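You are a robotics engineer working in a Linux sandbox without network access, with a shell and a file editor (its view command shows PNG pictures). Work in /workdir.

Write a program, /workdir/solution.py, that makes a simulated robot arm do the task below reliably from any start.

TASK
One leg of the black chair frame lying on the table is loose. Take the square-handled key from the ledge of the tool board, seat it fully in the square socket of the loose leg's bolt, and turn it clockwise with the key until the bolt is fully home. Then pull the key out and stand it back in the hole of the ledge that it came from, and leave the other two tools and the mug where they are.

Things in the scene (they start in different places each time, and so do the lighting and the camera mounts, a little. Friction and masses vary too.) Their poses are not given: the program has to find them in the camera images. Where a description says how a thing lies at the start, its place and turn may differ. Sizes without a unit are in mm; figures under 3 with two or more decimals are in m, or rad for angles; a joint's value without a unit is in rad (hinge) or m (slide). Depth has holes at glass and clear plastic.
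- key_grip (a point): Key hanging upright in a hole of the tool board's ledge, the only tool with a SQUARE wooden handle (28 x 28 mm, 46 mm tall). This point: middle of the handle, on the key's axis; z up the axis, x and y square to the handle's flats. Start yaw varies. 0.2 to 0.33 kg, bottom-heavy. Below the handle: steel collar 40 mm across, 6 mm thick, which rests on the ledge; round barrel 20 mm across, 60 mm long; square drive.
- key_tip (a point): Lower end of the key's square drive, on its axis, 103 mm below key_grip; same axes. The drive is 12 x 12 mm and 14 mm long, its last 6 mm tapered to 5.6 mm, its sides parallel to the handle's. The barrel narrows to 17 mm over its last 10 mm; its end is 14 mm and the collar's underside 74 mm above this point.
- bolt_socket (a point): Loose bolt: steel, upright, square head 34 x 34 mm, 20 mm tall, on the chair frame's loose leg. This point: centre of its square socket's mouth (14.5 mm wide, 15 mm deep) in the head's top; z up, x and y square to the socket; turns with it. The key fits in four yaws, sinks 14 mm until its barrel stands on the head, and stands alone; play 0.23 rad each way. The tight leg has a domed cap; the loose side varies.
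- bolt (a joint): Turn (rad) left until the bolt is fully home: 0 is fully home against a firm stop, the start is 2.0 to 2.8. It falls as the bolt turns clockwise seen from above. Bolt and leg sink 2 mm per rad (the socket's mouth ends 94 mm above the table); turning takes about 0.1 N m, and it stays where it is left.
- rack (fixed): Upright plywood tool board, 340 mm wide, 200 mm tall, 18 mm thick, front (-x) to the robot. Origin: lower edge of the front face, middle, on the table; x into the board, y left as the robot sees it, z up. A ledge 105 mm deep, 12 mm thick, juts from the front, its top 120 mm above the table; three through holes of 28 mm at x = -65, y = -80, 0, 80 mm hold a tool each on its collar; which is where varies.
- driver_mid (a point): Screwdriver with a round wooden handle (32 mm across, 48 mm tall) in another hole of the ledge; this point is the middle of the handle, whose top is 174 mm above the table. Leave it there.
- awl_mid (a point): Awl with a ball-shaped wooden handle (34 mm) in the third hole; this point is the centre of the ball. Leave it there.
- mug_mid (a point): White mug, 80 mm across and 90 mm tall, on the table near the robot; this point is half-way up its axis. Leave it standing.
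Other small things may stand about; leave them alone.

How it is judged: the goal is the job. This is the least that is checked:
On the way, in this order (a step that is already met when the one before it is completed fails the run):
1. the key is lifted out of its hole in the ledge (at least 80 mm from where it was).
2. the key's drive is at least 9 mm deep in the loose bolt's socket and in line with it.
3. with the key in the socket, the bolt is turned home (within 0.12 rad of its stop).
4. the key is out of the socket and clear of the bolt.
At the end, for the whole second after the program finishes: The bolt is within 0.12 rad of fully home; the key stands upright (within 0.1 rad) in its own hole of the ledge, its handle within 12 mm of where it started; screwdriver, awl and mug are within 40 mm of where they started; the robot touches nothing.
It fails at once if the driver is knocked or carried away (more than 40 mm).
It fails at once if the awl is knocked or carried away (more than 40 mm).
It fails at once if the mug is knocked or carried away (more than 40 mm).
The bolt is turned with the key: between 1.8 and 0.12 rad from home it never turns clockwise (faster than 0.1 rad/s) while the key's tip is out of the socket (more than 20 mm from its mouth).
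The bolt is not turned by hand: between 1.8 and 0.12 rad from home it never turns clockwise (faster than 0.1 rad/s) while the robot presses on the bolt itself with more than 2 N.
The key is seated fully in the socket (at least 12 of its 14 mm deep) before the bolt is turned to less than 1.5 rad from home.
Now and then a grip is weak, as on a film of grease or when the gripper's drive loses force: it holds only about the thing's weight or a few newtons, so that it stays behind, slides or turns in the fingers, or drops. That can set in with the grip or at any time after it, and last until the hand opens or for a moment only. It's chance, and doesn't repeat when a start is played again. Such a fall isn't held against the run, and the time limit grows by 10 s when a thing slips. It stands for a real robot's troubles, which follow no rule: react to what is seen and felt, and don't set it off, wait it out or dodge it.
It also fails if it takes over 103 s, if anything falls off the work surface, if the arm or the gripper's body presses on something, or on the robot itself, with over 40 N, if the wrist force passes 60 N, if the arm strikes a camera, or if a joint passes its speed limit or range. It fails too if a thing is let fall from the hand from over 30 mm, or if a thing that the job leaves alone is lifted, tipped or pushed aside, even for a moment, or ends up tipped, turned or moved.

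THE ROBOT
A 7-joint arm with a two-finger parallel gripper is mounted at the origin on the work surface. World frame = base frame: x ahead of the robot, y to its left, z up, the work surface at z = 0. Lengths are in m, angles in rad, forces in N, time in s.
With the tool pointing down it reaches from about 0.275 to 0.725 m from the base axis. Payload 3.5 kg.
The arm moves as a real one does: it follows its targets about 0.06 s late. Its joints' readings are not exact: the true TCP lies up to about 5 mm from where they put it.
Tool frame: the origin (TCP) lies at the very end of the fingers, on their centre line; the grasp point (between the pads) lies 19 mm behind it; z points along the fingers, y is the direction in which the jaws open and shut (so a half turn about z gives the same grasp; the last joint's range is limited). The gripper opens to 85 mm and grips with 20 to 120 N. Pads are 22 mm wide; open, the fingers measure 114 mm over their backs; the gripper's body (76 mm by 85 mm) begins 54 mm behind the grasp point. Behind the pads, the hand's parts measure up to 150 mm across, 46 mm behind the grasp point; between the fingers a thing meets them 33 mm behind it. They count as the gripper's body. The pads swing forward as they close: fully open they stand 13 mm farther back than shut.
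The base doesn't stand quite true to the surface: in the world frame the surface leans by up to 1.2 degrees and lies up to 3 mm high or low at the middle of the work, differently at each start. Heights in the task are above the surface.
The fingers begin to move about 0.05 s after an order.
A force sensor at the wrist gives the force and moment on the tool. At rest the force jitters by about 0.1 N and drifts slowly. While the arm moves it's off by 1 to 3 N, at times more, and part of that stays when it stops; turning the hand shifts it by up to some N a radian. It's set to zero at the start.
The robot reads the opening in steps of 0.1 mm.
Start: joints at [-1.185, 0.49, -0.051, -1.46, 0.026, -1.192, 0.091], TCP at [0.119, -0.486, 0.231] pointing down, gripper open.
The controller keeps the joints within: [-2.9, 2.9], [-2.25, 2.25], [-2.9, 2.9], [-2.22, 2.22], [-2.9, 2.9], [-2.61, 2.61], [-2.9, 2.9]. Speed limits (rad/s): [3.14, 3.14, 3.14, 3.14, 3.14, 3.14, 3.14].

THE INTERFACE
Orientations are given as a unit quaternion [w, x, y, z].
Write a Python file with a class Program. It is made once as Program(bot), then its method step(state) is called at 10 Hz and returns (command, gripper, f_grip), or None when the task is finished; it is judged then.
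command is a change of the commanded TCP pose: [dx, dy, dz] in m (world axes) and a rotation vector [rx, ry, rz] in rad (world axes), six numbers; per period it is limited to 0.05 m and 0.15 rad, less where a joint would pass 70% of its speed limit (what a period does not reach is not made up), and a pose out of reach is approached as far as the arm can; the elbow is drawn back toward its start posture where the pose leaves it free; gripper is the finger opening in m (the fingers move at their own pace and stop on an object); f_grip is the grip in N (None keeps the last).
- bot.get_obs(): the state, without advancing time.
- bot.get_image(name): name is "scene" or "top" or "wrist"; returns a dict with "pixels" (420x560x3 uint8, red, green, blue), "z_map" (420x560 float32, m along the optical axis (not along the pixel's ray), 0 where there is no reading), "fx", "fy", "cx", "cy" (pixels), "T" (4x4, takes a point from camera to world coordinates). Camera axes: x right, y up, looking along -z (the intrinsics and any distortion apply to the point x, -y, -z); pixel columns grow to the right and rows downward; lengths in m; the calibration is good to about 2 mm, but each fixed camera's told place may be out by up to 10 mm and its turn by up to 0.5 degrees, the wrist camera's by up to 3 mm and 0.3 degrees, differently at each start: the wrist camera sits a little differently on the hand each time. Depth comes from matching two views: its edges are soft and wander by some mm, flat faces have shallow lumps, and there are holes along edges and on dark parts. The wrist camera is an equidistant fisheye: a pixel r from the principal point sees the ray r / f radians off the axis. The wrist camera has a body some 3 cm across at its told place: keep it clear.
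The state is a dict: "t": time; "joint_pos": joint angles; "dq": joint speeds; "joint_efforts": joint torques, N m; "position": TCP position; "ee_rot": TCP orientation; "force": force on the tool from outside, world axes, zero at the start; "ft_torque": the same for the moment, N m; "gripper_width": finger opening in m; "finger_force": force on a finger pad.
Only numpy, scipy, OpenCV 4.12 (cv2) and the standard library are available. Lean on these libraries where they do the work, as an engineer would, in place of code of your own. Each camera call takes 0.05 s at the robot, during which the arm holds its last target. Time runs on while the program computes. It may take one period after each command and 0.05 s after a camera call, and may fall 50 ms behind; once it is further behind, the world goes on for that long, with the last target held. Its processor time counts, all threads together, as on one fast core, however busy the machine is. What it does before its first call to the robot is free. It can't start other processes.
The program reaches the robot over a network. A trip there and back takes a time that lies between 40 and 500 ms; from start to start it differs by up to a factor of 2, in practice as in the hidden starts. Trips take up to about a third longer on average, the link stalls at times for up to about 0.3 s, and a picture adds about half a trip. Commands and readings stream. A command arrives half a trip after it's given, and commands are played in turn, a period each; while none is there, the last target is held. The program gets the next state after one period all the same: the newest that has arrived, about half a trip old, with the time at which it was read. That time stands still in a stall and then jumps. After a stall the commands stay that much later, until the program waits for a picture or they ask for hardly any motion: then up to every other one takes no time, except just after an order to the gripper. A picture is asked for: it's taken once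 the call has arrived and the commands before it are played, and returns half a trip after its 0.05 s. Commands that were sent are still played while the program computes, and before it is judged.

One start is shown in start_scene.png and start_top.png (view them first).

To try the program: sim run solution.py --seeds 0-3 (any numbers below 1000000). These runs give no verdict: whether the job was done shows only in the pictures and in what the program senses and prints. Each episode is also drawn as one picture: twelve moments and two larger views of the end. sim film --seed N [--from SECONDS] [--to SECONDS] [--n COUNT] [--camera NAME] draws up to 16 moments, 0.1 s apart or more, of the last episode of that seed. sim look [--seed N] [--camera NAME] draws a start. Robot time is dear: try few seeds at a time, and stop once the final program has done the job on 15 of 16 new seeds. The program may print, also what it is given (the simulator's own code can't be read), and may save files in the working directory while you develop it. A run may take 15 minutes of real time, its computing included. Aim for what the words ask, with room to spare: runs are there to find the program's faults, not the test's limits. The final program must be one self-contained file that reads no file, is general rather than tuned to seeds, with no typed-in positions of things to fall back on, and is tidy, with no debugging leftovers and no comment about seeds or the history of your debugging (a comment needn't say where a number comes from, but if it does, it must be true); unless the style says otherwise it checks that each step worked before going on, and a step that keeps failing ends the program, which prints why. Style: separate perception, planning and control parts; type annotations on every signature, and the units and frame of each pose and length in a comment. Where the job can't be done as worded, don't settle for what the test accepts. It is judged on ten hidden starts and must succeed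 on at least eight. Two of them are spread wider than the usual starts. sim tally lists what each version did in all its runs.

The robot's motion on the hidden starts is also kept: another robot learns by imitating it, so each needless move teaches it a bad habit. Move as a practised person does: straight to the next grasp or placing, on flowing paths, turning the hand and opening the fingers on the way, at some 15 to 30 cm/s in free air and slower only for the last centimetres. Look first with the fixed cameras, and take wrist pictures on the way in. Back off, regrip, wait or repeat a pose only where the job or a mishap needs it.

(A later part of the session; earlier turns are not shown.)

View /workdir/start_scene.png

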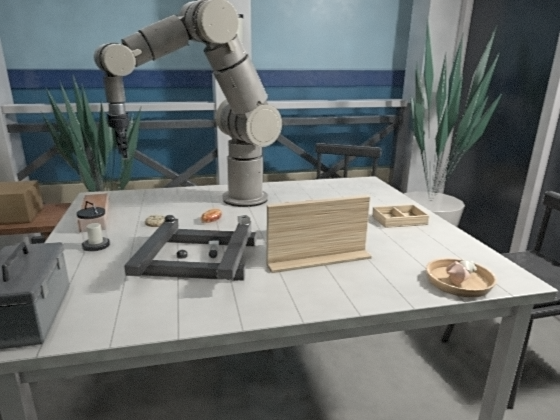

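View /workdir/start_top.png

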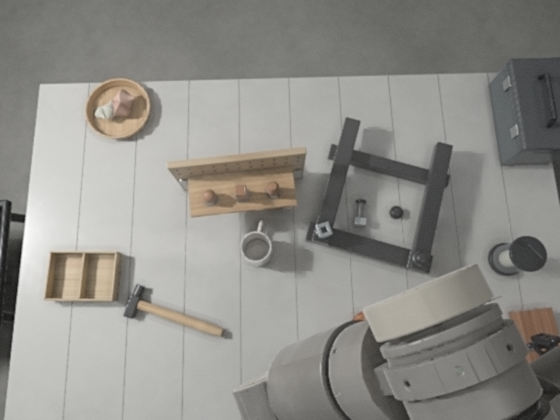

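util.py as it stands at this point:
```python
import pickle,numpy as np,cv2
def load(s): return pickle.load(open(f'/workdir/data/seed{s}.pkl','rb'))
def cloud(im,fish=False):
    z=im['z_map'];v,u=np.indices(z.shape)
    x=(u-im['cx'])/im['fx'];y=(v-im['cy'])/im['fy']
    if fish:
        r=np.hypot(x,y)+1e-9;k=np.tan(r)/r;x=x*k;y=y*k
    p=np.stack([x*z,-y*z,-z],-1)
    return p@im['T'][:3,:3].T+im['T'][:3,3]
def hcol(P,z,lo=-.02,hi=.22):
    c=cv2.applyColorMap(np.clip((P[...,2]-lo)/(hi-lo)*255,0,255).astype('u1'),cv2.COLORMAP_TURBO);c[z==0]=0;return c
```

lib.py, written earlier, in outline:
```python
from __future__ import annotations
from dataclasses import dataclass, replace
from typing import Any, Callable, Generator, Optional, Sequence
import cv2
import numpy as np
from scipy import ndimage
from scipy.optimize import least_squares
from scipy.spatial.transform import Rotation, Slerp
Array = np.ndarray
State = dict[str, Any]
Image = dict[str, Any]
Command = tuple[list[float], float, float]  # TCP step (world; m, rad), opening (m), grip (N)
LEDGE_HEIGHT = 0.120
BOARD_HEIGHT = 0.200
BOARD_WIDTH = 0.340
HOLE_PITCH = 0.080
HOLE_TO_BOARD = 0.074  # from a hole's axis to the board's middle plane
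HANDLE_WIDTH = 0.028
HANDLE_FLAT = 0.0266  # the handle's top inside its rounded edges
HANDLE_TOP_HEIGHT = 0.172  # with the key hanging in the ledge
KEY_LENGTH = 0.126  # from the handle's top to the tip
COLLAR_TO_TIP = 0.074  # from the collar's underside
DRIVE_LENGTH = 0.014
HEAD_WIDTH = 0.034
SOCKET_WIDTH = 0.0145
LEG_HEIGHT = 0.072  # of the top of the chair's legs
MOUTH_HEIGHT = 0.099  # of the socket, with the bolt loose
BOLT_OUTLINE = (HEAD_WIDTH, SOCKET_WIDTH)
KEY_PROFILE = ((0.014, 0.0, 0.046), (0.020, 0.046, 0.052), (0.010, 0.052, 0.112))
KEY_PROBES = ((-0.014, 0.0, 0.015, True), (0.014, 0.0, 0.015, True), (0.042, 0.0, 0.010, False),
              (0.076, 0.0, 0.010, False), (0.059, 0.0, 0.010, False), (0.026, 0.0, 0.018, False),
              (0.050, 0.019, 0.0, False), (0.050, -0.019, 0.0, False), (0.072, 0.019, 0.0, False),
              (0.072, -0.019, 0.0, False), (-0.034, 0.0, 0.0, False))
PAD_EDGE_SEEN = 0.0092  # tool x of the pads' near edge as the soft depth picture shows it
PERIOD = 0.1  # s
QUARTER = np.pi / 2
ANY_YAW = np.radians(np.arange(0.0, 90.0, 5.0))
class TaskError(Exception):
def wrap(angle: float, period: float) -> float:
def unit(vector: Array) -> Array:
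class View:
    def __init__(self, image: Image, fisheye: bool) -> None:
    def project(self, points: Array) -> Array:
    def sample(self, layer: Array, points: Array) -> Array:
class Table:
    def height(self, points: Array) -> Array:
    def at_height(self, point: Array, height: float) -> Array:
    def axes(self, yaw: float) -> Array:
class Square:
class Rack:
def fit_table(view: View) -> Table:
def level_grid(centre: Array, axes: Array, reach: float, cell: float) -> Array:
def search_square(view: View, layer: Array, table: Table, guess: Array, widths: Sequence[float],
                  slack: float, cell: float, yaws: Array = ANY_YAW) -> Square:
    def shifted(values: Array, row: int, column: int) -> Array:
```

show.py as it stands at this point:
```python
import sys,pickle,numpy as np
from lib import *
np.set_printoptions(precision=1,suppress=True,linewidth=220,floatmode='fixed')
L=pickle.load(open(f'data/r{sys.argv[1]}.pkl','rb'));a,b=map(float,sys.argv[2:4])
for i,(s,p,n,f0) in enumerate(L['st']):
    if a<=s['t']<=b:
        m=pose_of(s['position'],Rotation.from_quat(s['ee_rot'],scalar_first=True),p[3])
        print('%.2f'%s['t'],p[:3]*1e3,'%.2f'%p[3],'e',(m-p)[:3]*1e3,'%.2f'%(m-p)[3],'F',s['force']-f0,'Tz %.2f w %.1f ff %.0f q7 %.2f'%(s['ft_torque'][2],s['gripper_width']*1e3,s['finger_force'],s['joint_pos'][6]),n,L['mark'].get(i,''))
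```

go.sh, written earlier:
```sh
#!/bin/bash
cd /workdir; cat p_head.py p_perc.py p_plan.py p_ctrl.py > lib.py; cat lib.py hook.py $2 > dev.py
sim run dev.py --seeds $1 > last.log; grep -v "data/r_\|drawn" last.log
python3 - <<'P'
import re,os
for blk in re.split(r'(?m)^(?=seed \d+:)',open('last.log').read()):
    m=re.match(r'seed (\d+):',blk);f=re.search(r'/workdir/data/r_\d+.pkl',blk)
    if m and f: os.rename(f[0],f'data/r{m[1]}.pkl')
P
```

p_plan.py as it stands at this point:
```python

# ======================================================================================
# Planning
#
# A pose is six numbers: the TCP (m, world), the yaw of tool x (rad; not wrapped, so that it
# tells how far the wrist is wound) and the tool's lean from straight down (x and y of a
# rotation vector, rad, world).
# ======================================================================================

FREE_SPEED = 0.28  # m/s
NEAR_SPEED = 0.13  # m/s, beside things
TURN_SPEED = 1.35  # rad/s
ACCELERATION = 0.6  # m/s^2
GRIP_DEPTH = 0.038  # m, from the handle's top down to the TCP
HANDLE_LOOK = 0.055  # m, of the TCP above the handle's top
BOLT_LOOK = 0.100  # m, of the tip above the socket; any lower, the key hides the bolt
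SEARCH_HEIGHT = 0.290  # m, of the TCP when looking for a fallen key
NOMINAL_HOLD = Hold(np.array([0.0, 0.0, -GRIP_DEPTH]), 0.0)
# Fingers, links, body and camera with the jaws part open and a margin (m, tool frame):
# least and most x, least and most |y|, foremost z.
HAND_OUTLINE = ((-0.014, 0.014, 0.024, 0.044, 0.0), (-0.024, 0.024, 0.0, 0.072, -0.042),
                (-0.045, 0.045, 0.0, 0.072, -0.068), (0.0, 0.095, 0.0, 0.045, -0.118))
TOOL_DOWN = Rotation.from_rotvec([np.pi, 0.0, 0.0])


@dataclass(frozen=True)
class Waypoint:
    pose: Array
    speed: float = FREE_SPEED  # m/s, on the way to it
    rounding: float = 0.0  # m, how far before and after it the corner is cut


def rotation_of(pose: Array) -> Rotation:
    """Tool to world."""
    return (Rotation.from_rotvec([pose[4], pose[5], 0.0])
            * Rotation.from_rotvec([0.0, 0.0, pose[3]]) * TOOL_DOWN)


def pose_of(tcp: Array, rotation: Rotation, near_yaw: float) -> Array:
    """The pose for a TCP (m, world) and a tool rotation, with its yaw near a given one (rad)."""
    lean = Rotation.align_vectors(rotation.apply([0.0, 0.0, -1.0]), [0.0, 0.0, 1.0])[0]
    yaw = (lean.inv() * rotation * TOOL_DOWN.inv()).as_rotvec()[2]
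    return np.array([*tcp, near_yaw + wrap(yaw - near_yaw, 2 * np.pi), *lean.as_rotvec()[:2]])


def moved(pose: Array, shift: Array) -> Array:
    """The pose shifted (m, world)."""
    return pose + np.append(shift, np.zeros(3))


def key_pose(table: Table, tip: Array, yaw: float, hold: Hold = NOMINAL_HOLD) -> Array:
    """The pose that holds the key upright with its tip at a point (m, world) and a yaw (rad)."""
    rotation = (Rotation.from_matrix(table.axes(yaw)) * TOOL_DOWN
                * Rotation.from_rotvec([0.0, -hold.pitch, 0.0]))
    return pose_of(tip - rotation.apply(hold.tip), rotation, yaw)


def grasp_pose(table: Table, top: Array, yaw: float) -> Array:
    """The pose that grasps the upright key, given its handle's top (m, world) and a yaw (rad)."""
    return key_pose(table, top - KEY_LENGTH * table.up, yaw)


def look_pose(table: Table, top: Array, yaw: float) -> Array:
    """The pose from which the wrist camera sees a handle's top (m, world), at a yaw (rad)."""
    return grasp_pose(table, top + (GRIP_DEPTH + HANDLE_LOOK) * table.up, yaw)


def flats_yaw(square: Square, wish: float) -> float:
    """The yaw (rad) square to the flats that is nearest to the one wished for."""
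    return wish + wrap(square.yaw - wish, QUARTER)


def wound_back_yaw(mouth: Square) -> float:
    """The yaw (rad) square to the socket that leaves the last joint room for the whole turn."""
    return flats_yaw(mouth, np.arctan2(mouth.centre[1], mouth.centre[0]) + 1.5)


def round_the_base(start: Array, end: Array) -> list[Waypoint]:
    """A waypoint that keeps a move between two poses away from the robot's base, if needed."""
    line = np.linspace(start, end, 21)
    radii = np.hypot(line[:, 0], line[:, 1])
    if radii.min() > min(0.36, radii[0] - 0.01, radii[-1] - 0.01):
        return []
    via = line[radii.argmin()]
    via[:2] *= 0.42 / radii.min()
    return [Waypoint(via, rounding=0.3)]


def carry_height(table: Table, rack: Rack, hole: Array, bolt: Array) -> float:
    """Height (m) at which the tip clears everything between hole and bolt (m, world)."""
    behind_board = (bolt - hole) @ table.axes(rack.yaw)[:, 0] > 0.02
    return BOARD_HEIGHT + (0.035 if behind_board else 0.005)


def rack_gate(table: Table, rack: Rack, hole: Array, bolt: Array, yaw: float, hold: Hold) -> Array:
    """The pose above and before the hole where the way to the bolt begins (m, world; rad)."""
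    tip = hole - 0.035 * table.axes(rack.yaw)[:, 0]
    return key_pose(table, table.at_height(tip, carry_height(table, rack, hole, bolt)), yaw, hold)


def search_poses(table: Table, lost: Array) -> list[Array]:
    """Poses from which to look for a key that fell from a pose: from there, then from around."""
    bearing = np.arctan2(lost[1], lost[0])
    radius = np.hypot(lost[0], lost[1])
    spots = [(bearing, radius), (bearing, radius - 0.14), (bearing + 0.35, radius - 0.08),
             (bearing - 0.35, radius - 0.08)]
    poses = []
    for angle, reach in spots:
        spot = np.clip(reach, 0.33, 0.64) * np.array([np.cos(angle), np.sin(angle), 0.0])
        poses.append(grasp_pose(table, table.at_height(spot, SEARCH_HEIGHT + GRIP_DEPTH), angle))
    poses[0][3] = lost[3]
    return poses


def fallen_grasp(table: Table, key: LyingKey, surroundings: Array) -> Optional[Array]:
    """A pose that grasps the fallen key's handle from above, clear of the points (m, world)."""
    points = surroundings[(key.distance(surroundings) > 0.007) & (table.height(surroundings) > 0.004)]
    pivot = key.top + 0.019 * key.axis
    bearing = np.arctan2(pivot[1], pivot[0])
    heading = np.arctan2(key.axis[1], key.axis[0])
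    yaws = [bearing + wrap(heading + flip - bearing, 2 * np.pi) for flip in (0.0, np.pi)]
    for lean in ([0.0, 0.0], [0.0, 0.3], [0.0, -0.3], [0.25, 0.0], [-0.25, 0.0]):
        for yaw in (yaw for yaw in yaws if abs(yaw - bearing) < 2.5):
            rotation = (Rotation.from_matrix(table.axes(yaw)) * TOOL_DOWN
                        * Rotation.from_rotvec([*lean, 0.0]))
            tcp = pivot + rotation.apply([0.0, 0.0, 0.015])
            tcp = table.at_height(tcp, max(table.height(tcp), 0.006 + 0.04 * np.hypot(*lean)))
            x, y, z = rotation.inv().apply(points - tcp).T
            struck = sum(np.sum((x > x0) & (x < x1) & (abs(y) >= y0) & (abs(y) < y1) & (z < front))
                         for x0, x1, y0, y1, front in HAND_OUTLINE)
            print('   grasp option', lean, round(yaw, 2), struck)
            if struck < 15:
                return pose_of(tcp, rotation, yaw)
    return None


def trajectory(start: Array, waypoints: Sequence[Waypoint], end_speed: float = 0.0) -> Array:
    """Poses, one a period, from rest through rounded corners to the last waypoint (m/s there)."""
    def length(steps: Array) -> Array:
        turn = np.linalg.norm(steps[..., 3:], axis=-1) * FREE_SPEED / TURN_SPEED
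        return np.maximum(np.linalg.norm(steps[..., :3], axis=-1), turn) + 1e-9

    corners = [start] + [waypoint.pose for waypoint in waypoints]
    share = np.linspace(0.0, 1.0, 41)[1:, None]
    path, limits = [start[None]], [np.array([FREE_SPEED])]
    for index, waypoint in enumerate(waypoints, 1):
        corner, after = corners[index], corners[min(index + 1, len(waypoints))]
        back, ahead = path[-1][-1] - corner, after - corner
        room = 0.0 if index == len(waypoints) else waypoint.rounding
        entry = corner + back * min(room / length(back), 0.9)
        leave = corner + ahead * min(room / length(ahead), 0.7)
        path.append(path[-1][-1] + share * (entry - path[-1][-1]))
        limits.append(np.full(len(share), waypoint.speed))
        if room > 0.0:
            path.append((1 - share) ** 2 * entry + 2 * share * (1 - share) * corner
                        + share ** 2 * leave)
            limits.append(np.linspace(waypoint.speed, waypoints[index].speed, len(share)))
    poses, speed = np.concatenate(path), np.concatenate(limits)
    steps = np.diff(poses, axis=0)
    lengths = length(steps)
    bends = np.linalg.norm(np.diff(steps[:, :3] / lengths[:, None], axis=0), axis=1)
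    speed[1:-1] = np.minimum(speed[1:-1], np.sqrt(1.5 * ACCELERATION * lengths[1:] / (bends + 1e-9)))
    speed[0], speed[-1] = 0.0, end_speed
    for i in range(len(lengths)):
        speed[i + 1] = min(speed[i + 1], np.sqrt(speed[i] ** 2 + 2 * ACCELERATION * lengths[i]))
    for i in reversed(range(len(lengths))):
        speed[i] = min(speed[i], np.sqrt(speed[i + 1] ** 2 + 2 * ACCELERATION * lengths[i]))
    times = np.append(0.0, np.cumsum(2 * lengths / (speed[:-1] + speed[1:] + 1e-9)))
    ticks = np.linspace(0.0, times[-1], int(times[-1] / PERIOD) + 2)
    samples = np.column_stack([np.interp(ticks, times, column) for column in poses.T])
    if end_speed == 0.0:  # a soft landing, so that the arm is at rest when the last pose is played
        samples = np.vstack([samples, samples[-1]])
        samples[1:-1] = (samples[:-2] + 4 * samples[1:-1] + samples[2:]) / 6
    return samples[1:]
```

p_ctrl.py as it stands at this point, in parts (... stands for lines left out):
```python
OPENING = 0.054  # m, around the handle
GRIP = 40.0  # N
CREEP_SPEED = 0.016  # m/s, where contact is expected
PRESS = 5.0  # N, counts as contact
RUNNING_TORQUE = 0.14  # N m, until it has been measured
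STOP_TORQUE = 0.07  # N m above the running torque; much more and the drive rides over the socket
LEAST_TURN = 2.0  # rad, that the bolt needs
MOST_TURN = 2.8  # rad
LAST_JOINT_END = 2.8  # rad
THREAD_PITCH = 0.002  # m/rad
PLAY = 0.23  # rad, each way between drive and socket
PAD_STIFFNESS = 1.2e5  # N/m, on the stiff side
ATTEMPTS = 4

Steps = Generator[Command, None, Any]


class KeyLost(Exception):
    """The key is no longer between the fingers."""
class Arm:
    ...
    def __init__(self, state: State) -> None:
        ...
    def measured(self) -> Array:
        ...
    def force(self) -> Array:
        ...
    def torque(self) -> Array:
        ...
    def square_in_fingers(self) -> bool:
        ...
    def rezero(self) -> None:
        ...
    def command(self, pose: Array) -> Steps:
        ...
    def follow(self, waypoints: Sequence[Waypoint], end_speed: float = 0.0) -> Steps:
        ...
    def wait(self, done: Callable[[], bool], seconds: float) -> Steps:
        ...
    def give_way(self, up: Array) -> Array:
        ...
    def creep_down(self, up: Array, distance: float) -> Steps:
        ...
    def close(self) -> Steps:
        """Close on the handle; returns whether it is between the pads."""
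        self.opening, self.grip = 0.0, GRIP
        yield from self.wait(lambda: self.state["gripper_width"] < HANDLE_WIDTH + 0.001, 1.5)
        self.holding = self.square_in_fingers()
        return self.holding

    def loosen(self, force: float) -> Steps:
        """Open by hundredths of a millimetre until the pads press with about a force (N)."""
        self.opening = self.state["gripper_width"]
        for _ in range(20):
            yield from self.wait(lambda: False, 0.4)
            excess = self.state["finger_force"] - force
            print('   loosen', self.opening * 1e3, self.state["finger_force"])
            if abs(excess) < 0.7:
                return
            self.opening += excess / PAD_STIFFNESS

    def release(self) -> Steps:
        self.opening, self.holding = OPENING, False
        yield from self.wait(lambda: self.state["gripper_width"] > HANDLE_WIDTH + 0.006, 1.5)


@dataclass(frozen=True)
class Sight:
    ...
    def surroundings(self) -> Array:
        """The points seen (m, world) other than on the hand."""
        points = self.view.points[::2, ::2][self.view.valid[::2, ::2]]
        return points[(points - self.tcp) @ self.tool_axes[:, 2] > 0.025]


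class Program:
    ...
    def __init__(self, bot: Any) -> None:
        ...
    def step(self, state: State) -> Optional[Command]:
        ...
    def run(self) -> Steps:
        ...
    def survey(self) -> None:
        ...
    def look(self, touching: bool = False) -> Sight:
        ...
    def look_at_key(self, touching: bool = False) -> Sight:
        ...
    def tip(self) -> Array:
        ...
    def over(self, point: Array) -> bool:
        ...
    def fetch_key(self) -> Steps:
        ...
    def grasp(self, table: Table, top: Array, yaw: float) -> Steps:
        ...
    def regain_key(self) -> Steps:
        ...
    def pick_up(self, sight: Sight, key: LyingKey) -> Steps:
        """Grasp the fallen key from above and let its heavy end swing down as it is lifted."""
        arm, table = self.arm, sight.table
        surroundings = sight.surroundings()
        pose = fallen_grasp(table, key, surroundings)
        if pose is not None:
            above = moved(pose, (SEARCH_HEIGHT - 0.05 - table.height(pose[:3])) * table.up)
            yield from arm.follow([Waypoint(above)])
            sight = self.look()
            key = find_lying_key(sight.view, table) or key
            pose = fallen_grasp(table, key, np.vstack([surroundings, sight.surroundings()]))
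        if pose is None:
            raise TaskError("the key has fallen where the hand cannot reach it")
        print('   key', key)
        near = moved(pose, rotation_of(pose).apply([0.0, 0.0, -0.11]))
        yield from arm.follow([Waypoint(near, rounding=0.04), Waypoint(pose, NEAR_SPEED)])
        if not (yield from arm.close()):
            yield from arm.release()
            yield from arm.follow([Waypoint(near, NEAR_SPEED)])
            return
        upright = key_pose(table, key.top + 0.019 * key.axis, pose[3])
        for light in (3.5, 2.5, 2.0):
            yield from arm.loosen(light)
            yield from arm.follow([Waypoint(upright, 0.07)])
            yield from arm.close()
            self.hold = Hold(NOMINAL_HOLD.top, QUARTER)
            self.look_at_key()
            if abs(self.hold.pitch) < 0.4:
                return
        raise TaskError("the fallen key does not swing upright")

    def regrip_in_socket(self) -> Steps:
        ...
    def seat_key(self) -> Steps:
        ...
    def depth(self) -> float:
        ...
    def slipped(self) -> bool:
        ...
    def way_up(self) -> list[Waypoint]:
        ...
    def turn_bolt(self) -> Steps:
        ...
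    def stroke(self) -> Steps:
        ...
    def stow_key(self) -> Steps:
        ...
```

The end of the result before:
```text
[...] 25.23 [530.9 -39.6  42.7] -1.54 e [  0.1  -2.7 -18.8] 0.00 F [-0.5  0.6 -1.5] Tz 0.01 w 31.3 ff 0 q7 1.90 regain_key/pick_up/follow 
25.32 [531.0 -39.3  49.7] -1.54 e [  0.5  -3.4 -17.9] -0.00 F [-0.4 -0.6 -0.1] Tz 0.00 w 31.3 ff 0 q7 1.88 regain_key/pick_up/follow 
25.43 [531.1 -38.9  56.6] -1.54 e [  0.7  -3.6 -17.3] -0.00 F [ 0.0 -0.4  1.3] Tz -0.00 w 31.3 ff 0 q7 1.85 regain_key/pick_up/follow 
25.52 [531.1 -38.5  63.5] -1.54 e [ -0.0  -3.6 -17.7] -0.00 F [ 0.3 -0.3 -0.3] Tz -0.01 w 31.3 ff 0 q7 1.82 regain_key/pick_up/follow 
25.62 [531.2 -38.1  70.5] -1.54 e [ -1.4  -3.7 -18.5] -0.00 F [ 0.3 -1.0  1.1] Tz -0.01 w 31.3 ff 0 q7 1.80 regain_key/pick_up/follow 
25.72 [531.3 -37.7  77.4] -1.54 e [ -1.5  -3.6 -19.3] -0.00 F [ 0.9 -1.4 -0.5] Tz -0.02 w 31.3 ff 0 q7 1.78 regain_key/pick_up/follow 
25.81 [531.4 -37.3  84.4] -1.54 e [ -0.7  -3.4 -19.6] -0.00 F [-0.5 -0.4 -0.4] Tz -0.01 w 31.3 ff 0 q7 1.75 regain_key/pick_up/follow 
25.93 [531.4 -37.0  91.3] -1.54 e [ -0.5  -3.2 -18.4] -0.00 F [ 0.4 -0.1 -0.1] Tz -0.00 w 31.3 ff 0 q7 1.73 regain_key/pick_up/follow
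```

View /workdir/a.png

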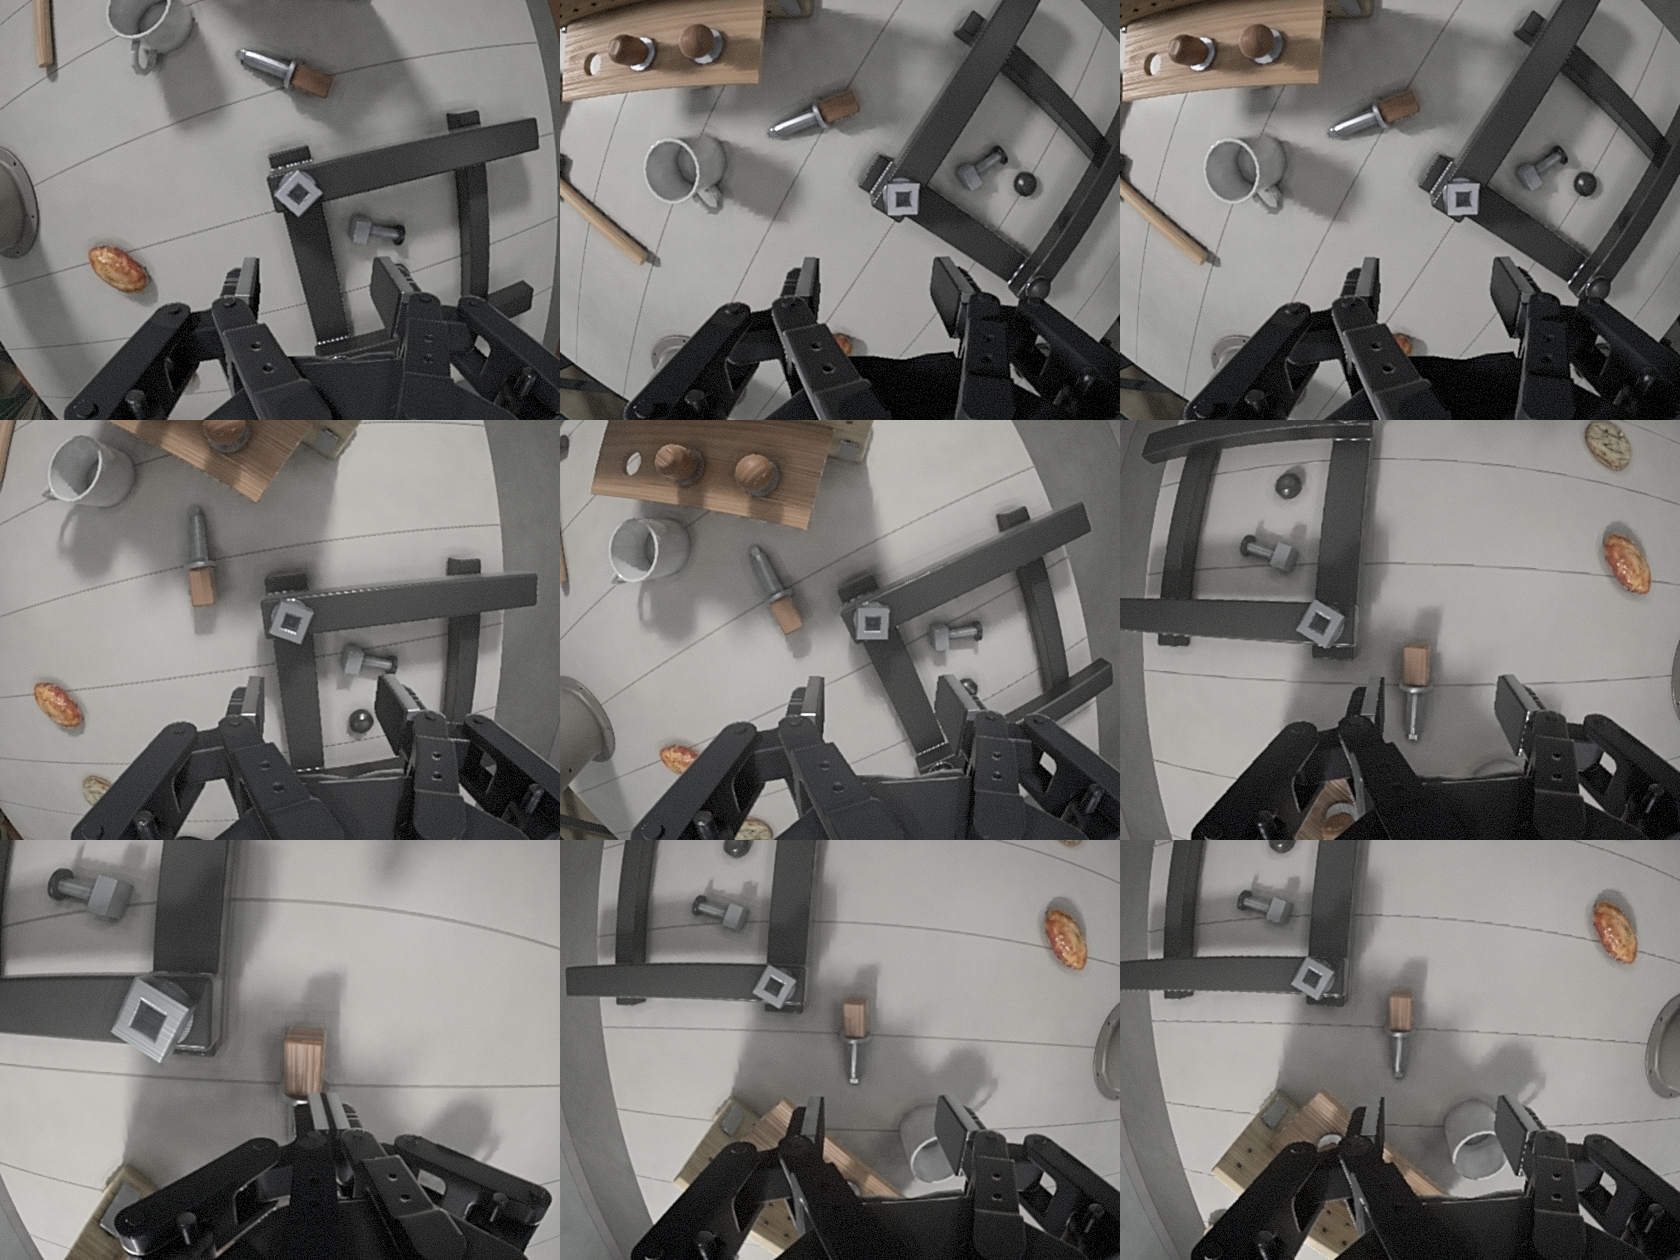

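```bash
cd /workdir; cat > t6.py <<'E'
from util import *
from lib import *
np.set_printoptions(precision=3,suppress=True)
for s,k in ((8,4),(8,5),(9,4),(9,5),(9,8)):
    L=pickle.load(open(f'data/r{s}.pkl','rb'));C=WristCamera(L['im'][1][1],L['im'][1][2]);C.calibrate(L['im'][2][1],find_rack(v:=View(L['im'][0][1],False),fit_table(v)));im=L['im'][k][1];v=C.view(im);t=fit_table(v)
    key=find_lying_key(v,t);print(s,k,key,t.height(key.top))
    P=Sight(v,t,*C.tool_pose(im)).surroundings();P=P[(key.distance(P)>.007)&(t.height(P)>.004)]
    R=Rotation.from_matrix(t.axes(np.arctan2(key.axis[1],key.axis[0])))*TOOL_DOWN;tcp=t.at_height(key.top+.019*key.axis,.006);Q=R.inv().apply(P-tcp);x,y,z=Q.T
    for x0,x1,y0,y1,f in HAND_OUTLINE:
        m=(x>x0)&(x<x1)&(abs(y)>=y0)&(abs(y)<y1)&(z<f)
        if m.any():print('  ',f,m.sum(),Q[m].min(0),Q[m].max(0))
    P=v.points[v.valid];Q=R.inv().apply(P-key.top);m=(abs(Q[:,1])<.006)&(t.height(P)>.006)&(abs(Q[:,0]-.06)<.08);h=t.height(P[m])
    print('  profile',np.array([np.median(h[abs(Q[m,0]-a)<.003]) for a in np.arange(0,.12,.01)]))
E
python3 t6.py 2>/dev/null
```

```text
   lying cost 0.5121560451912612 566
8 4 LyingKey(top=array([ 0.576, -0.025,  0.031]), axis=array([-0.755,  0.622, -0.207])) 0.030149323418627767
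  profile [0.032 0.041 0.039 0.037 0.036 0.038 0.027 0.025 0.023 0.021 0.019 0.014]
   lying cost 0.7477379051727056 858
8 5 LyingKey(top=array([ 0.58 , -0.023,  0.031]), axis=array([-0.76 ,  0.615, -0.212])) 0.030484438414468996
   0.0 1 [-0.007  0.038 -0.207] [-0.007  0.038 -0.207]
   -0.042 7 [-0.023 -0.049 -0.208] [-0.007  0.044 -0.179]
   -0.068 25 [-0.044 -0.061 -0.208] [-0.007  0.051 -0.125]
  profile [0.038 0.041 0.04  0.33  0.343 0.038 0.026 0.025 0.022 0.021 0.019 0.014]
   lying cost 0.350473321250464 634
9 4 LyingKey(top=array([ 0.528, -0.055,  0.032]), axis=array([-0.001,  0.975, -0.222])) 0.030250595128168845
   0.0 1 [-0.009 -0.024 -0.006] [-0.009 -0.024 -0.006]
   -0.042 13 [-0.023 -0.016 -0.257] [-0.005  0.071 -0.044]
   -0.068 31 [-0.044 -0.059 -0.257] [-0.005  0.072 -0.068]
  profile [0.032 0.041 0.039 0.038 0.036 0.038 0.026 0.024 0.023 0.021 0.018 0.014]
   lying cost 0.5026666230005976 322
9 5 LyingKey(top=array([ 0.531, -0.055,  0.031]), axis=array([-0.029,  0.977, -0.212])) 0.029141667816507462
   0.0 2 [-0.005  0.026 -0.198] [ 0.006  0.034 -0.195]
   -0.042 19 [-0.023  0.026 -0.198] [ 0.024  0.072 -0.043]
   -0.068 70 [-0.045  0.026 -0.198] [ 0.024  0.072 -0.068]
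   -0.118 2 [ 0.006  0.026 -0.198] [ 0.017  0.026 -0.195]
  profile [0.035 0.04  0.039 0.325 0.035 0.037 0.027 0.025 0.023 0.02  0.019 0.014]
   lying cost 1.289290500872078 211
9 8 LyingKey(top=array([ 0.532, -0.048,  0.031]), axis=array([-0.033,  0.972, -0.233])) 0.03026974490052376
   0.0 3 [ 0.003 -0.038 -0.217] [ 0.01   0.039 -0.18 ]
   -0.042 6 [-0.023 -0.038 -0.217] [ 0.022  0.065 -0.051]
   -0.068 60 [-0.045 -0.038 -0.217] [ 0.022  0.072 -0.069]
   -0.118 12 [ 0.003 -0.044 -0.217] [ 0.094  0.041 -0.17 ]
  profile [0.331 0.042 0.039 0.037 0.035 0.033 0.026 0.024 0.022 0.02  0.017 0.012]
```

```bash
cd /workdir; python3 - <<'E'
p=open('p_plan.py').read()
p=p.replace("0.0, 0.072, -0.042","0.0, 0.068, -0.042").replace("0.0, 0.072, -0.068","0.0, 0.068, -0.068")
p=p.replace("rotation.apply([0.0, 0.0, 0.015])","rotation.apply([0.0, 0.0, 0.019])").replace("max(table.height(tcp), 0.006 + 0.04 * np.hypot(*lean))","max(table.height(tcp), 0.005 + np.abs(lean) @ [0.02, 0.008])")
open('p_plan.py','w').write(p)
c=open('p_ctrl.py').read()
c=c.replace('''        points = self.view.points[::2, ::2][self.view.valid[::2, ::2]]
        return points[(points - self.tcp) @ self.tool_axes[:, 2] > 0.025]
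''','''        hand = self.view.valid & ((self.view.points - self.tcp) @ self.tool_axes[:, 2] < 0.025)
        clear = self.view.valid & ~ndimage.maximum_filter(hand, 15)
        return self.view.points[::2, ::2][clear[::2, ::2]]
''')
a=c.index('    def loosen');b=c.index('    def release')
c=c[:a]+'''    def lift_lightly(self, pose: Array, force: float) -> Steps:
        """Ease the grip to a force (N) at which the key pivots, and keep it on the way to a pose."""
        def regulate() -> None:
            excess = self.state["finger_force"] - force
            self.opening += excess * (4e-6 if excess > 0.0 else 8e-6)

        self.opening = self.state["gripper_width"]
        for _ in range(60):
            if self.state["finger_force"] < force + 1.5:
                break
            regulate()
            yield from self.command(self.target)
        for step in trajectory(self.target, [Waypoint(pose, 0.06)]):
            regulate()
            yield from self.command(step)

'''+c[b:]
c=c.replace("PAD_STIFFNESS = 1.2e5  # N/m, on the stiff side\n","")
a=c.index('        upright = key_pose(table, key.top');b=c.index('        raise TaskError("the fallen key does not')
c=c[:a]+'''        upright = key_pose(table, key.top + 0.019 * key.axis - 0.01 * table.up, pose[3])
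        yield from arm.follow([Waypoint(moved(pose, 0.025 * table.up), NEAR_SPEED)])
        for light in (3.5, 2.5):
            yield from arm.lift_lightly(upright, light)
            arm.opening = 0.0
            yield from arm.wait(lambda: arm.state["finger_force"] > GRIP / 2, 1.0)
            self.hold = Hold(NOMINAL_HOLD.top, QUARTER)
            self.look_at_key()
            if abs(self.hold.pitch) < 0.4:
                return
'''+c[b:]
open('p_ctrl.py','w').write(c)
E
./go.sh 8-9 inj2.py; python3 show.py 8 14.5 23
```

```text
seed 8: ran (14.03 s, 0.4 s of it while the program computed)
  peaks (forces smoothed over 0.04 s; joint_speed as a share of its limit): {'wrist_N': 5.11, 'joint_speed': 0.41}
  printed:
    The key left the fingers at 8.7 s.
       lying cost 0.5862579072754157 583
       grasp option [0.0, 0.0] 0.38 1818
       grasp option [0.0, 0.3] 0.38 2031
       grasp option [0.0, -0.3] 0.38 948
       grasp option [0.25, 0.0] 0.38 973
       grasp option [-0.25, 0.0] 0.38 2445
    Stopped: the key has fallen where the hand cannot reach it.
       CHECK start 2.14 check failed 'NoneType' object has no attribute 'yaw'
seed 9: ran (18.49 s, 1.02 s of it while the program computed)
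  peaks (forces smoothed over 0.04 s; joint_speed as a share of its limit): {'wrist_N': 6.46, 'joint_speed': 0.37}
  printed:
    The key left the fingers at 8.0 s.
       lying cost 0.8629984312123795 1308
       grasp option [0.0, 0.0] -0.0 1006
       grasp option [0.0, 0.3] -0.0 1527
       grasp option [0.0, -0.3] -0.0 791
       grasp option [0.25, 0.0] -0.0 905
       grasp option [-0.25, 0.0] -0.0 1064
    Stopped: the key has fallen where the hand cannot reach it.
       CHECK start 2.66 end -0.483
2 run
```

```bash
cd /workdir; python3 - <<'E'
from util import *
rows=[]
for s in (8,9):
    L=pickle.load(open(f'data/r{s}.pkl','rb'));I=[i for i in L['im'] if i[0]=='wrist'];print(len(I));rows.append(np.hstack([i[1]['pixels'][...,::-1] for i in I[-3:]]))
cv2.imwrite('a.png',np.vstack(rows))
E
```

View /workdir/a.png

```text
4
7
```

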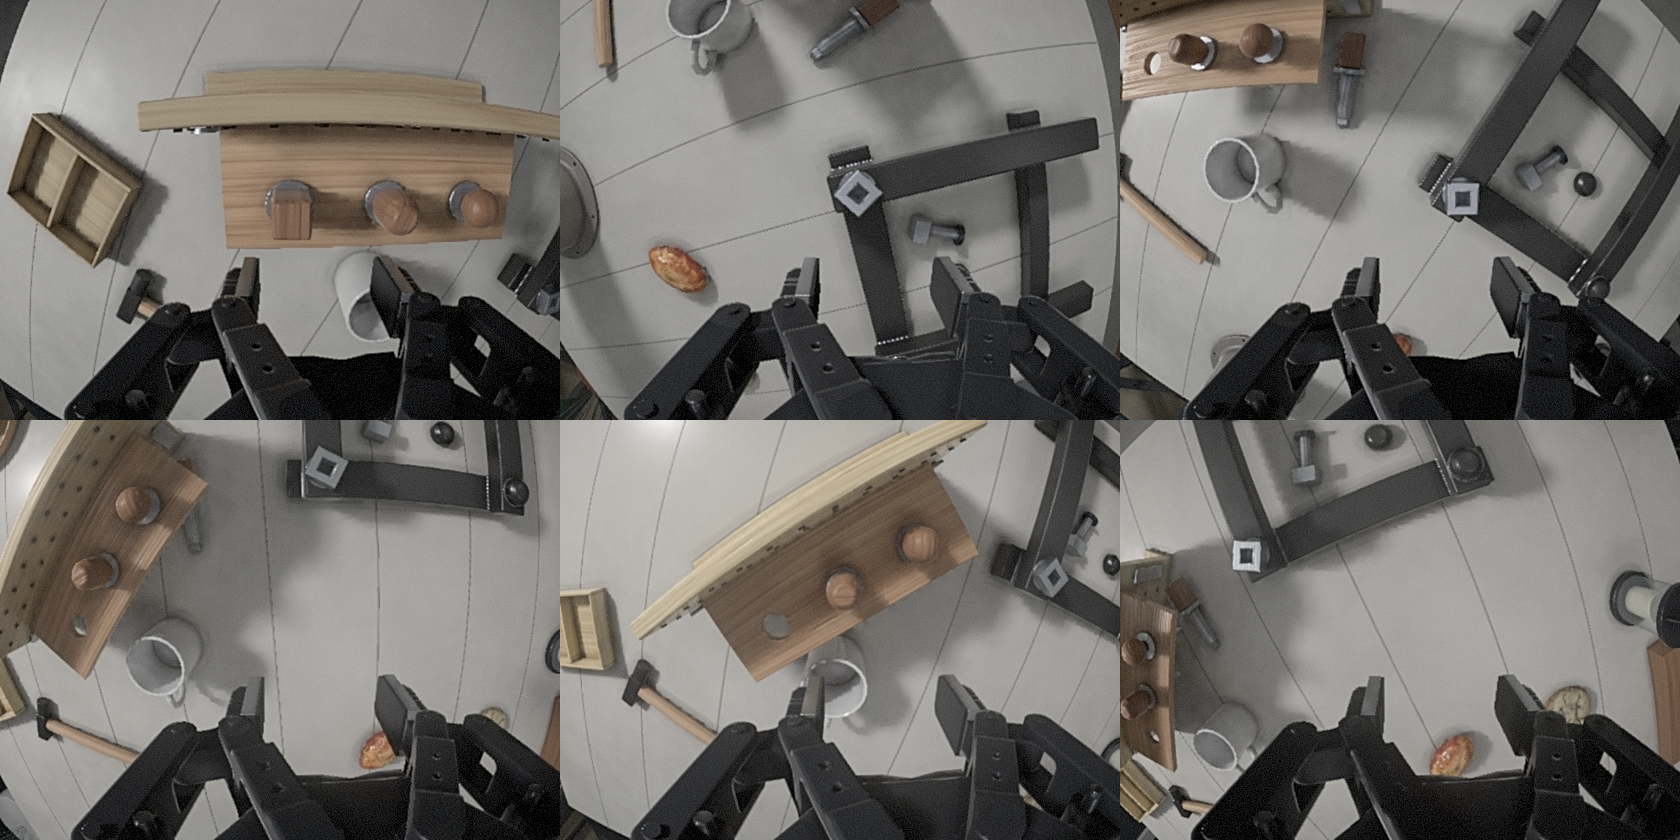

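```bash
cd /workdir; sed -i 's/FR=.45/FR=.33/' inj2.py; ./go.sh 0 inj2.py;  python3 show.py 0 14.5 23
```

```text
seed 0: ran (47.31 s, 2.84 s of it while the program computed)
  peaks (forces smoothed over 0.04 s; joint_speed as a share of its limit): {'wrist_N': 6.35, 'joint_speed': 0.38}
  printed:
    The key left the fingers at 8.9 s.
       lying cost 0.7048512954620672 755
       grasp option [0.0, 0.0] 1.91 0
       lying cost 0.5938994377462914 1069
       grasp option [0.0, 0.0] 1.86 0
       key LyingKey(top=array([ 0.53, -0.08,  0.03]), axis=array([-0.28,  0.94, -0.19]))
       lying cost 0.6316170589457614 1254
       grasp option [0.0, 0.0] 1.85 0
       lying cost 0.3543440887002651 1094
       grasp option [0.0, 0.0] 1.86 0
       key LyingKey(top=array([ 0.53, -0.08,  0.03]), axis=array([-0.28,  0.94, -0.2 ]))
       lying cost 0.7419989846733746 1286
       grasp option [0.0, 0.0] 1.86 0
       lying cost 0.5392277091594199 1066
       grasp option [0.0, 0.0] 1.83 0
       key LyingKey(top=array([ 0.52, -0.08,  0.03]), axis=array([-0.25,  0.95, -0.2 ]))
    The key left the fingers at 36.4 s.
       lying cost 1.3458575786400604 1216
       grasp option [0.0, 0.0] 1.8 0
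       lying cost 1.0757380450722454 1057
       grasp option [0.0, 0.0] 1.81 0
       key LyingKey(top=array([ 0.52, -0.09,  0.03]), axis=array([-0.23,  0.95, -0.19]))
    The key left the fingers at 45.6 s.
    Stopped: the key keeps slipping out of the fingers.
       CHECK start 2.01 end 0.441
1 run
14.61 [521.8 -62.6   9.8] 1.86 e [-0.9  0.9 -0.7] 0.00 F [ 0.2 -0.4 -0.1] Tz 0.01 w 54.0 ff 0 q7 -1.85 regain_key/pick_up/close/wait 
14.71 [521.8 -62.6   9.8] 1.86 e [-1.2  0.7 -0.6] 0.00 F [-0.3 -0.2 -0.2] Tz 0.02 w 53.4 ff 0 q7 -1.85 regain_key/pick_up/close/wait 
14.81 [521.8 -62.6   9.8] 1.86 e [-0.0  0.7  0.1] 0.00 F [0.8 0.2 0.2] Tz 0.01 w 39.5 ff 0 q7 -1.85 regain_key/pick_up/close/wait 
14.91 [521.8 -62.6   9.8] 1.86 e [0.6 0.7 0.4] 0.00 F [-1.1 -0.1  3.3] Tz 0.05 w 30.1 ff 39 q7 -1.86 regain_key/pick_up/close/wait 
15.01 [521.8 -62.6   9.8] 1.86 e [0.6 0.6 0.3] 0.00 F [-1.2 -0.2  4.8] Tz 0.04 w 30.1 ff 39 q7 -1.86 regain_key/pick_up/close/wait 
15.11 [521.8 -62.6   9.8] 1.86 e [0.6 0.5 0.2] 0.00 F [-0.8 -0.3  5.4] Tz 0.04 w 30.1 ff 39 q7 -1.86 regain_key/pick_up/close/wait 
15.21 [521.8 -62.6   9.8] 1.86 e [0.6 0.5 0.2] 0.00 F [-1.0 -0.5  5.5] Tz 0.04 w 30.1 ff 39 q7 -1.86 regain_key/pick_up/close/wait 
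15.31 [521.8 -62.6   9.8] 1.86 e [0.6 0.5 0.2] 0.00 F [-1.0 -0.4  5.7] Tz 0.05 w 30.1 ff 39 q7 -1.87 regain_key/pick_up/close/wait 
15.41 [521.8 -62.6   9.8] 1.86 e [0.6 0.5 0.2] 0.00 F [-0.9 -0.6  5.9] Tz 0.05 w 30.1 ff 39 q7 -1.87 regain_key/pick_up/close/wait 
15.51 [521.8 -62.6   9.8] 1.86 e [0.6 0.5 0.2] 0.00 F [-1.0 -0.6  5.7] Tz 0.04 w 30.1 ff 39 q7 -1.87 regain_key/pick_up/close/wait 
15.61 [521.8 -62.6   9.8] 1.86 e [0.6 0.5 0.2] 0.00 F [-1.1 -0.6  5.7] Tz 0.05 w 30.1 ff 39 q7 -1.87 regain_key/pick_up/close/wait 
15.69 [521.8 -62.6   9.8] 1.86 e [0.6 0.5 0.2] 0.00 F [-1.1 -0.6  5.7] Tz 0.04 w 30.1 ff 39 q7 -1.87 regain_key/pick_up/close/wait 
15.80 [521.8 -62.6   9.8] 1.86 e [0.6 0.5 0.2] 0.00 F [-1.0 -0.6  5.8] Tz 0.05 w 30.1 ff 39 q7 -1.88 regain_key/pick_up/close/wait 
15.91 [521.8 -62.6   9.8] 1.86 e [0.6 0.5 0.2] 0.00 F [-1.0 -0.4  5.8] Tz 0.06 w 30.1 ff 39 q7 -1.88 regain_key/pick_up/close/wait 
16.00 [521.8 -62.6   9.8] 1.86 e [0.6 0.5 0.2] 0.00 F [-0.8 -0.6  5.9] Tz 0.04 w 30.1 ff 39 q7 -1.88 regain_key/pick_up/close/wait 
16.11 [521.8 -62.6   9.8] 1.86 e [0.6 0.5 0.2] 0.00 F [-1.0 -0.7  5.8] Tz 0.06 w 30.1 ff 39 q7 -1.88 regain_key/pick_up/release/wait 
16.21 [521.8 -62.6   9.8] 1.86 e [0.6 0.5 0.1] 0.00 F [-0.6 -0.4  4.6] Tz 0.04 w 30.6 ff 24 q7 -1.88 regain_key/pick_up/release/wait 
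16.29 [521.8 -62.6   9.8] 1.86 e [ 0.3  0.9 -0.4] 0.00 F [-0.2 -0.3  0.0] Tz 0.02 w 42.1 ff 0 q7 -1.89 regain_key/pick_up/release/wait 
16.40 [521.8 -62.7  13.5] 1.86 e [ 0.1  0.9 -4.2] 0.00 F [-0.5 -0.3  0.1] Tz 0.02 w 53.9 ff 0 q7 -1.89 regain_key/pick_up/follow 
16.49 [521.8 -62.8  21.7] 1.86 e [  0.1   0.9 -12.2] 0.00 F [ 0.1 -0.2 -0.0] Tz 0.02 w 54.0 ff 0 q7 -1.89 regain_key/pick_up/follow 
16.59 [521.9 -62.9  33.4] 1.86 e [ -1.6   1.2 -22.5] 0.00 F [-0.6 -0.4 -1.3] Tz 0.02 w 54.0 ff 0 q7 -1.89 regain_key/pick_up/follow 
16.70 [521.9 -63.0  46.0] 1.86 e [ -1.3   1.1 -26.2] -0.00 F [-0.7  0.5 -0.2] Tz 0.02 w 54.0 ff 0 q7 -1.89 regain_key/pick_up/follow 
16.81 [521.9 -63.2  58.5] 1.86 e [ -0.5   1.0 -25.6] -0.00 F [0.2 0.2 0.5] Tz 0.02 w 54.0 ff 0 q7 -1.89 regain_key/pick_up/follow 
16.88 [522.0 -63.3  71.1] 1.86 e [  0.2   0.9 -27.8] 0.00 F [ 1.2 -0.5  0.3] Tz 0.02 w 54.0 ff 0 q7 -1.89 regain_key/pick_up/follow 
17.00 [522.0 -63.5  83.6] 1.86 e [  0.4   0.9 -25.3] -0.00 F [-0.1 -0.4 -0.0] Tz 0.02 w 54.0 ff 0 q7 -1.89 regain_key/pick_up/follow 
17.10 [522.0 -63.6  96.2] 1.86 e [  0.2   1.0 -25.6] -0.00 F [0.7 0.0 0.8] Tz 0.02 w 54.0 ff 0 q7 -1.90 regain_key/pick_up/follow 
17.21 [522.1 -63.8 107.9] 1.86 e [  0.0   1.0 -23.9] -0.00 F [ 0.1 -0.6 -0.8] Tz 0.02 w 54.0 ff 0 q7 -1.90 regain_key/pick_up/follow 
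17.30 [522.1 -63.9 116.1] 1.86 e [  0.1   0.9 -20.6] -0.00 F [-1.3  0.2 -0.1] Tz 0.02 w 54.0 ff 0 q7 -1.90 regain_key/pick_up/follow 
17.41 [522.1 -63.9 119.3] 1.86 e [  0.3   0.8 -11.0] -0.00 F [-0.5 -0.1 -0.7] Tz 0.02 w 54.0 ff 0 q7 -1.90 regain_key/pick_up/follow 
17.51 [522.1 -63.9 119.8] 1.86 e [ 0.8  0.6 -3.1] -0.00 F [-0.2  0.1 -0.5] Tz 0.02 w 54.0 ff 0 q7 -1.90 regain_key/pick_up/follow 
17.58 [522.1 -64.0 124.1] 1.86 e [ 0.8  0.6 -4.6] 0.00 F [ 0.1 -0.1  0.0] Tz 0.02 w 54.0 ff 0 q7 -1.90 regain_key/follow 
17.69 [522.2 -64.1 132.6] 1.86 e [ -0.1   1.0 -13.0] -0.00 F [-0.4 -0.0 -0.7] Tz 0.02 w 54.0 ff 0 q7 -1.90 regain_key/follow 
17.81 [522.3 -64.3 147.1] 1.86 e [ -1.4   1.2 -24.5] -0.00 F [-0.2 -0.4 -0.7] Tz 0.02 w 54.0 ff 0 q7 -1.90 regain_key/follow 
17.88 [522.4 -64.6 167.5] 1.86 e [ -1.2   1.5 -38.5] -0.00 F [ 0.4  0.6 -0.8] Tz 0.02 w 54.0 ff 0 q7 -1.90 regain_key/follow 
18.01 [522.6 -65.0 192.9] 1.86 e [ -0.9   2.0 -46.2] 0.00 F [-0.8  0.6 -1.3] Tz 0.02 w 54.0 ff 0 q7 -1.90 regain_key/follow 
18.10 [522.8 -65.5 220.0] 1.86 e [ -1.3   2.4 -54.7] -0.00 F [-1.4 -0.5 -0.8] Tz 0.03 w 54.0 ff 0 q7 -1.90 regain_key/follow 
18.21 [522.9 -65.8 245.4] 1.86 e [ -1.3   2.0 -52.5] -0.00 F [-1.4 -1.4 -1.4] Tz 0.01 w 54.0 ff 0 q7 -1.89 regain_key/follow 
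18.31 [523.1 -66.2 265.8] 1.86 e [ -0.8   2.1 -45.2] -0.00 F [ 0.1 -0.4  0.6] Tz 0.03 w 54.0 ff 0 q7 -1.89 regain_key/follow 
18.38 [523.2 -66.4 280.3] 1.86 e [ -0.4   2.0 -41.9] 0.00 F [1.3 0.6 2.3] Tz 0.02 w 54.0 ff 0 q7 -1.89 regain_key/follow 
18.50 [523.2 -66.5 288.8] 1.86 e [ -0.0   1.7 -22.8] 0.00 F [-0.9 -0.5  0.0] Tz 0.01 w 54.0 ff 0 q7 -1.88 regain_key/follow 
18.61 [523.2 -66.6 292.5] 1.86 e [  0.1   1.5 -10.5] 0.00 F [-0.6  1.1  0.2] Tz 0.01 w 54.0 ff 0 q7 -1.88 regain_key/follow 
18.68 [523.2 -66.6 293.1] 1.86 e [ 0.2  1.3 -5.0] 0.00 F [ 0.3 -0.1  0.6] Tz 0.01 w 54.0 ff 0 q7 -1.88 regain_key/follow 
19.57 [522.9 -65.5 289.2] 1.86 e [ 0.5 -0.4  4.0] 0.00 F [0.2 0.1 0.3] Tz 0.02 w 54.0 ff 0 q7 -1.88 regain_key/pick_up/follow 
19.66 [522.7 -65.0 280.9] 1.86 e [ 0.7 -0.8 12.2] 0.00 F [-0.3  0.6  0.3] Tz 0.02 w 54.0 ff 0 q7 -1.88 regain_key/pick_up/follow 
19.77 [522.4 -64.4 268.0] 1.85 e [ 2.8 -1.5 21.3] 0.01 F [0.5 0.1 1.4] Tz 0.02 w 54.0 ff 0 q7 -1.88 regain_key/pick_up/follow 
19.86 [522.0 -63.7 255.2] 1.85 e [ 2.2 -1.9 25.6] 0.01 F [-0.5 -0.6 -0.0] Tz 0.02 w 54.0 ff 0 q7 -1.87 regain_key/pick_up/follow 
19.98 [521.8 -63.2 246.9] 1.85 e [ 1.1 -2.0 17.8] 0.01 F [ 0.0 -0.7  0.0] Tz 0.01 w 54.0 ff 0 q7 -1.87 regain_key/pick_up/follow 
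20.06 [521.8 -63.1 243.7] 1.85 e [ 0.5 -1.5 10.2] 0.00 F [ 0.2  0.0 -1.5] Tz 0.02 w 54.0 ff 0 q7 -1.87 regain_key/pick_up/follow 
20.16 [521.7 -63.0 243.2] 1.85 e [-0.1 -0.6  2.3] 0.00 F [ 0.1 -0.6 -0.1] Tz 0.01 w 54.0 ff 0 q7 -1.86 regain_key/pick_up/follow 
20.77 [522.4 -63.4 239.4] 1.85 e [-0.2  0.3  3.7] -0.00 F [ 0.0  0.1 -0.1] Tz 0.02 w 54.0 ff 0 q7 -1.86 regain_key/pick_up/follow 
20.85 [522.4 -63.4 230.6] 1.85 e [-0.1  0.2 12.4] -0.00 F [ 0.2 -0.1  0.8] Tz 0.02 w 54.0 ff 0 q7 -1.86 regain_key/pick_up/follow 
20.97 [522.4 -63.3 216.0] 1.85 e [ 0.7 -0.1 22.8] -0.00 F [ 0.8 -0.7  0.3] Tz 0.02 w 54.0 ff 0 q7 -1.86 regain_key/pick_up/follow 
21.07 [522.4 -63.2 195.5] 1.85 e [ 0.5 -0.0 31.2] -0.00 F [ 1.2 -0.5  0.7] Tz 0.01 w 54.0 ff 0 q7 -1.87 regain_key/pick_up/follow 
21.14 [522.4 -63.0 170.2] 1.86 e [-0.1  0.1 46.0] -0.01 F [-0.2  1.5  0.2] Tz 0.02 w 54.0 ff 0 q7 -1.87 regain_key/pick_up/follow 
21.27 [522.4 -62.9 144.2] 1.86 e [-0.5  0.1 47.2] -0.01 F [-0.4  1.3 -0.1] Tz 0.02 w 54.0 ff 0 q7 -1.87 regain_key/pick_up/follow 
21.36 [522.4 -62.8 121.6] 1.86 e [ 1.1 -0.1 52.0] -0.01 F [0.3 0.3 2.8] Tz 0.02 w 54.0 ff 0 q7 -1.88 regain_key/pick_up/follow 
21.48 [522.4 -62.7 102.9] 1.86 e [-0.4  0.2 38.8] -0.00 F [-0.3 -0.5  0.2] Tz 0.03 w 54.0 ff 0 q7 -1.88 regain_key/pick_up/follow 
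21.57 [522.3 -62.6  87.3] 1.86 e [-1.0  0.4 31.2] -0.00 F [-0.8  1.8 -0.8] Tz 0.02 w 54.0 ff 0 q7 -1.89 regain_key/pick_up/follow 
21.68 [522.3 -62.5  73.8] 1.86 e [-0.7  0.4 26.2] -0.00 F [-0.4  0.6 -0.1] Tz 0.02 w 54.0 ff 0 q7 -1.89 regain_key/pick_up/follow 
21.76 [522.2 -62.5  60.9] 1.86 e [-0.6  0.4 26.1] -0.00 F [0.5 1.2 0.7] Tz 0.02 w 54.0 ff 0 q7 -1.89 regain_key/pick_up/follow 
21.88 [522.1 -62.4  48.1] 1.86 e [-0.3  0.4 23.4] -0.00 F [ 0.3 -0.4  0.4] Tz 0.01 w 54.0 ff 0 q7 -1.89 regain_key/pick_up/follow 
21.97 [522.1 -62.4  35.3] 1.86 e [-0.1  0.4 24.7] -0.00 F [-0.6  0.8  0.5] Tz 0.01 w 54.0 ff 0 q7 -1.89 regain_key/pick_up/follow 
22.07 [522.0 -62.3  23.2] 1.86 e [ 0.1  0.3 24.2] -0.00 F [ 0.6 -0.0  1.1] Tz 0.01 w 54.0 ff 0 q7 -1.90 regain_key/pick_up/follow 
22.15 [522.0 -62.3  14.7] 1.86 e [ 0.1  0.3 22.0] -0.00 F [ 0.3  0.3 -0.8] Tz 0.01 w 54.0 ff 0 q7 -1.90 regain_key/pick_up/follow 
22.15 [522.0 -62.3  11.3] 1.86 e [ 0.1  0.2 25.5] -0.00 F [ 0.3  0.3 -0.8] Tz 0.01 w 54.0 ff 0 q7 -1.90 regain_key/pick_up/follow 
22.37 [522.0 -62.2  10.8] 1.86 e [-0.9  0.3  3.0] -0.00 F [ 0.5  1.3 -0.9] Tz 0.01 w 54.0 ff 0 q7 -1.90 regain_key/pick_up/follow 
22.48 [522.0 -62.2  10.8] 1.86 e [-0.5  0.2  2.6] -0.00 F [ 0.4 -0.0  0.7] Tz 0.01 w 54.0 ff 0 q7 -1.90 regain_key/pick_up/close/wait 
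22.57 [522.0 -62.2  10.8] 1.86 e [0.3 0.2 1.2] -0.00 F [-0.1  0.4 -0.1] Tz 0.02 w 54.0 ff 0 q7 -1.90 regain_key/pick_up/close/wait 
22.66 [522.0 -62.2  10.8] 1.86 e [-0.0  0.4  0.3] -0.00 F [-0.1  0.1 -0.1] Tz 0.02 w 54.0 ff 0 q7 -1.90 regain_key/pick_up/close/wait 
22.76 [522.0 -62.2  10.8] 1.86 e [-0.2  0.3  0.2] -0.00 F [-0.1  0.1 -0.1] Tz 0.01 w 42.0 ff 0 q7 -1.90 regain_key/pick_up/close/wait 
22.87 [522.0 -62.2  10.8] 1.86 e [-0.3  0.2  0.2] 0.00 F [0.0 0.8 2.9] Tz 0.03 w 30.1 ff 39 q7 -1.90 regain_key/pick_up/close/wait 
22.98 [522.0 -62.2  10.8] 1.86 e [-0.4  0.1  0.2] -0.00 F [0.2 0.5 4.0] Tz 0.02 w 30.2 ff 39 q7 -1.90 regain_key/pick_up/close/wait
```

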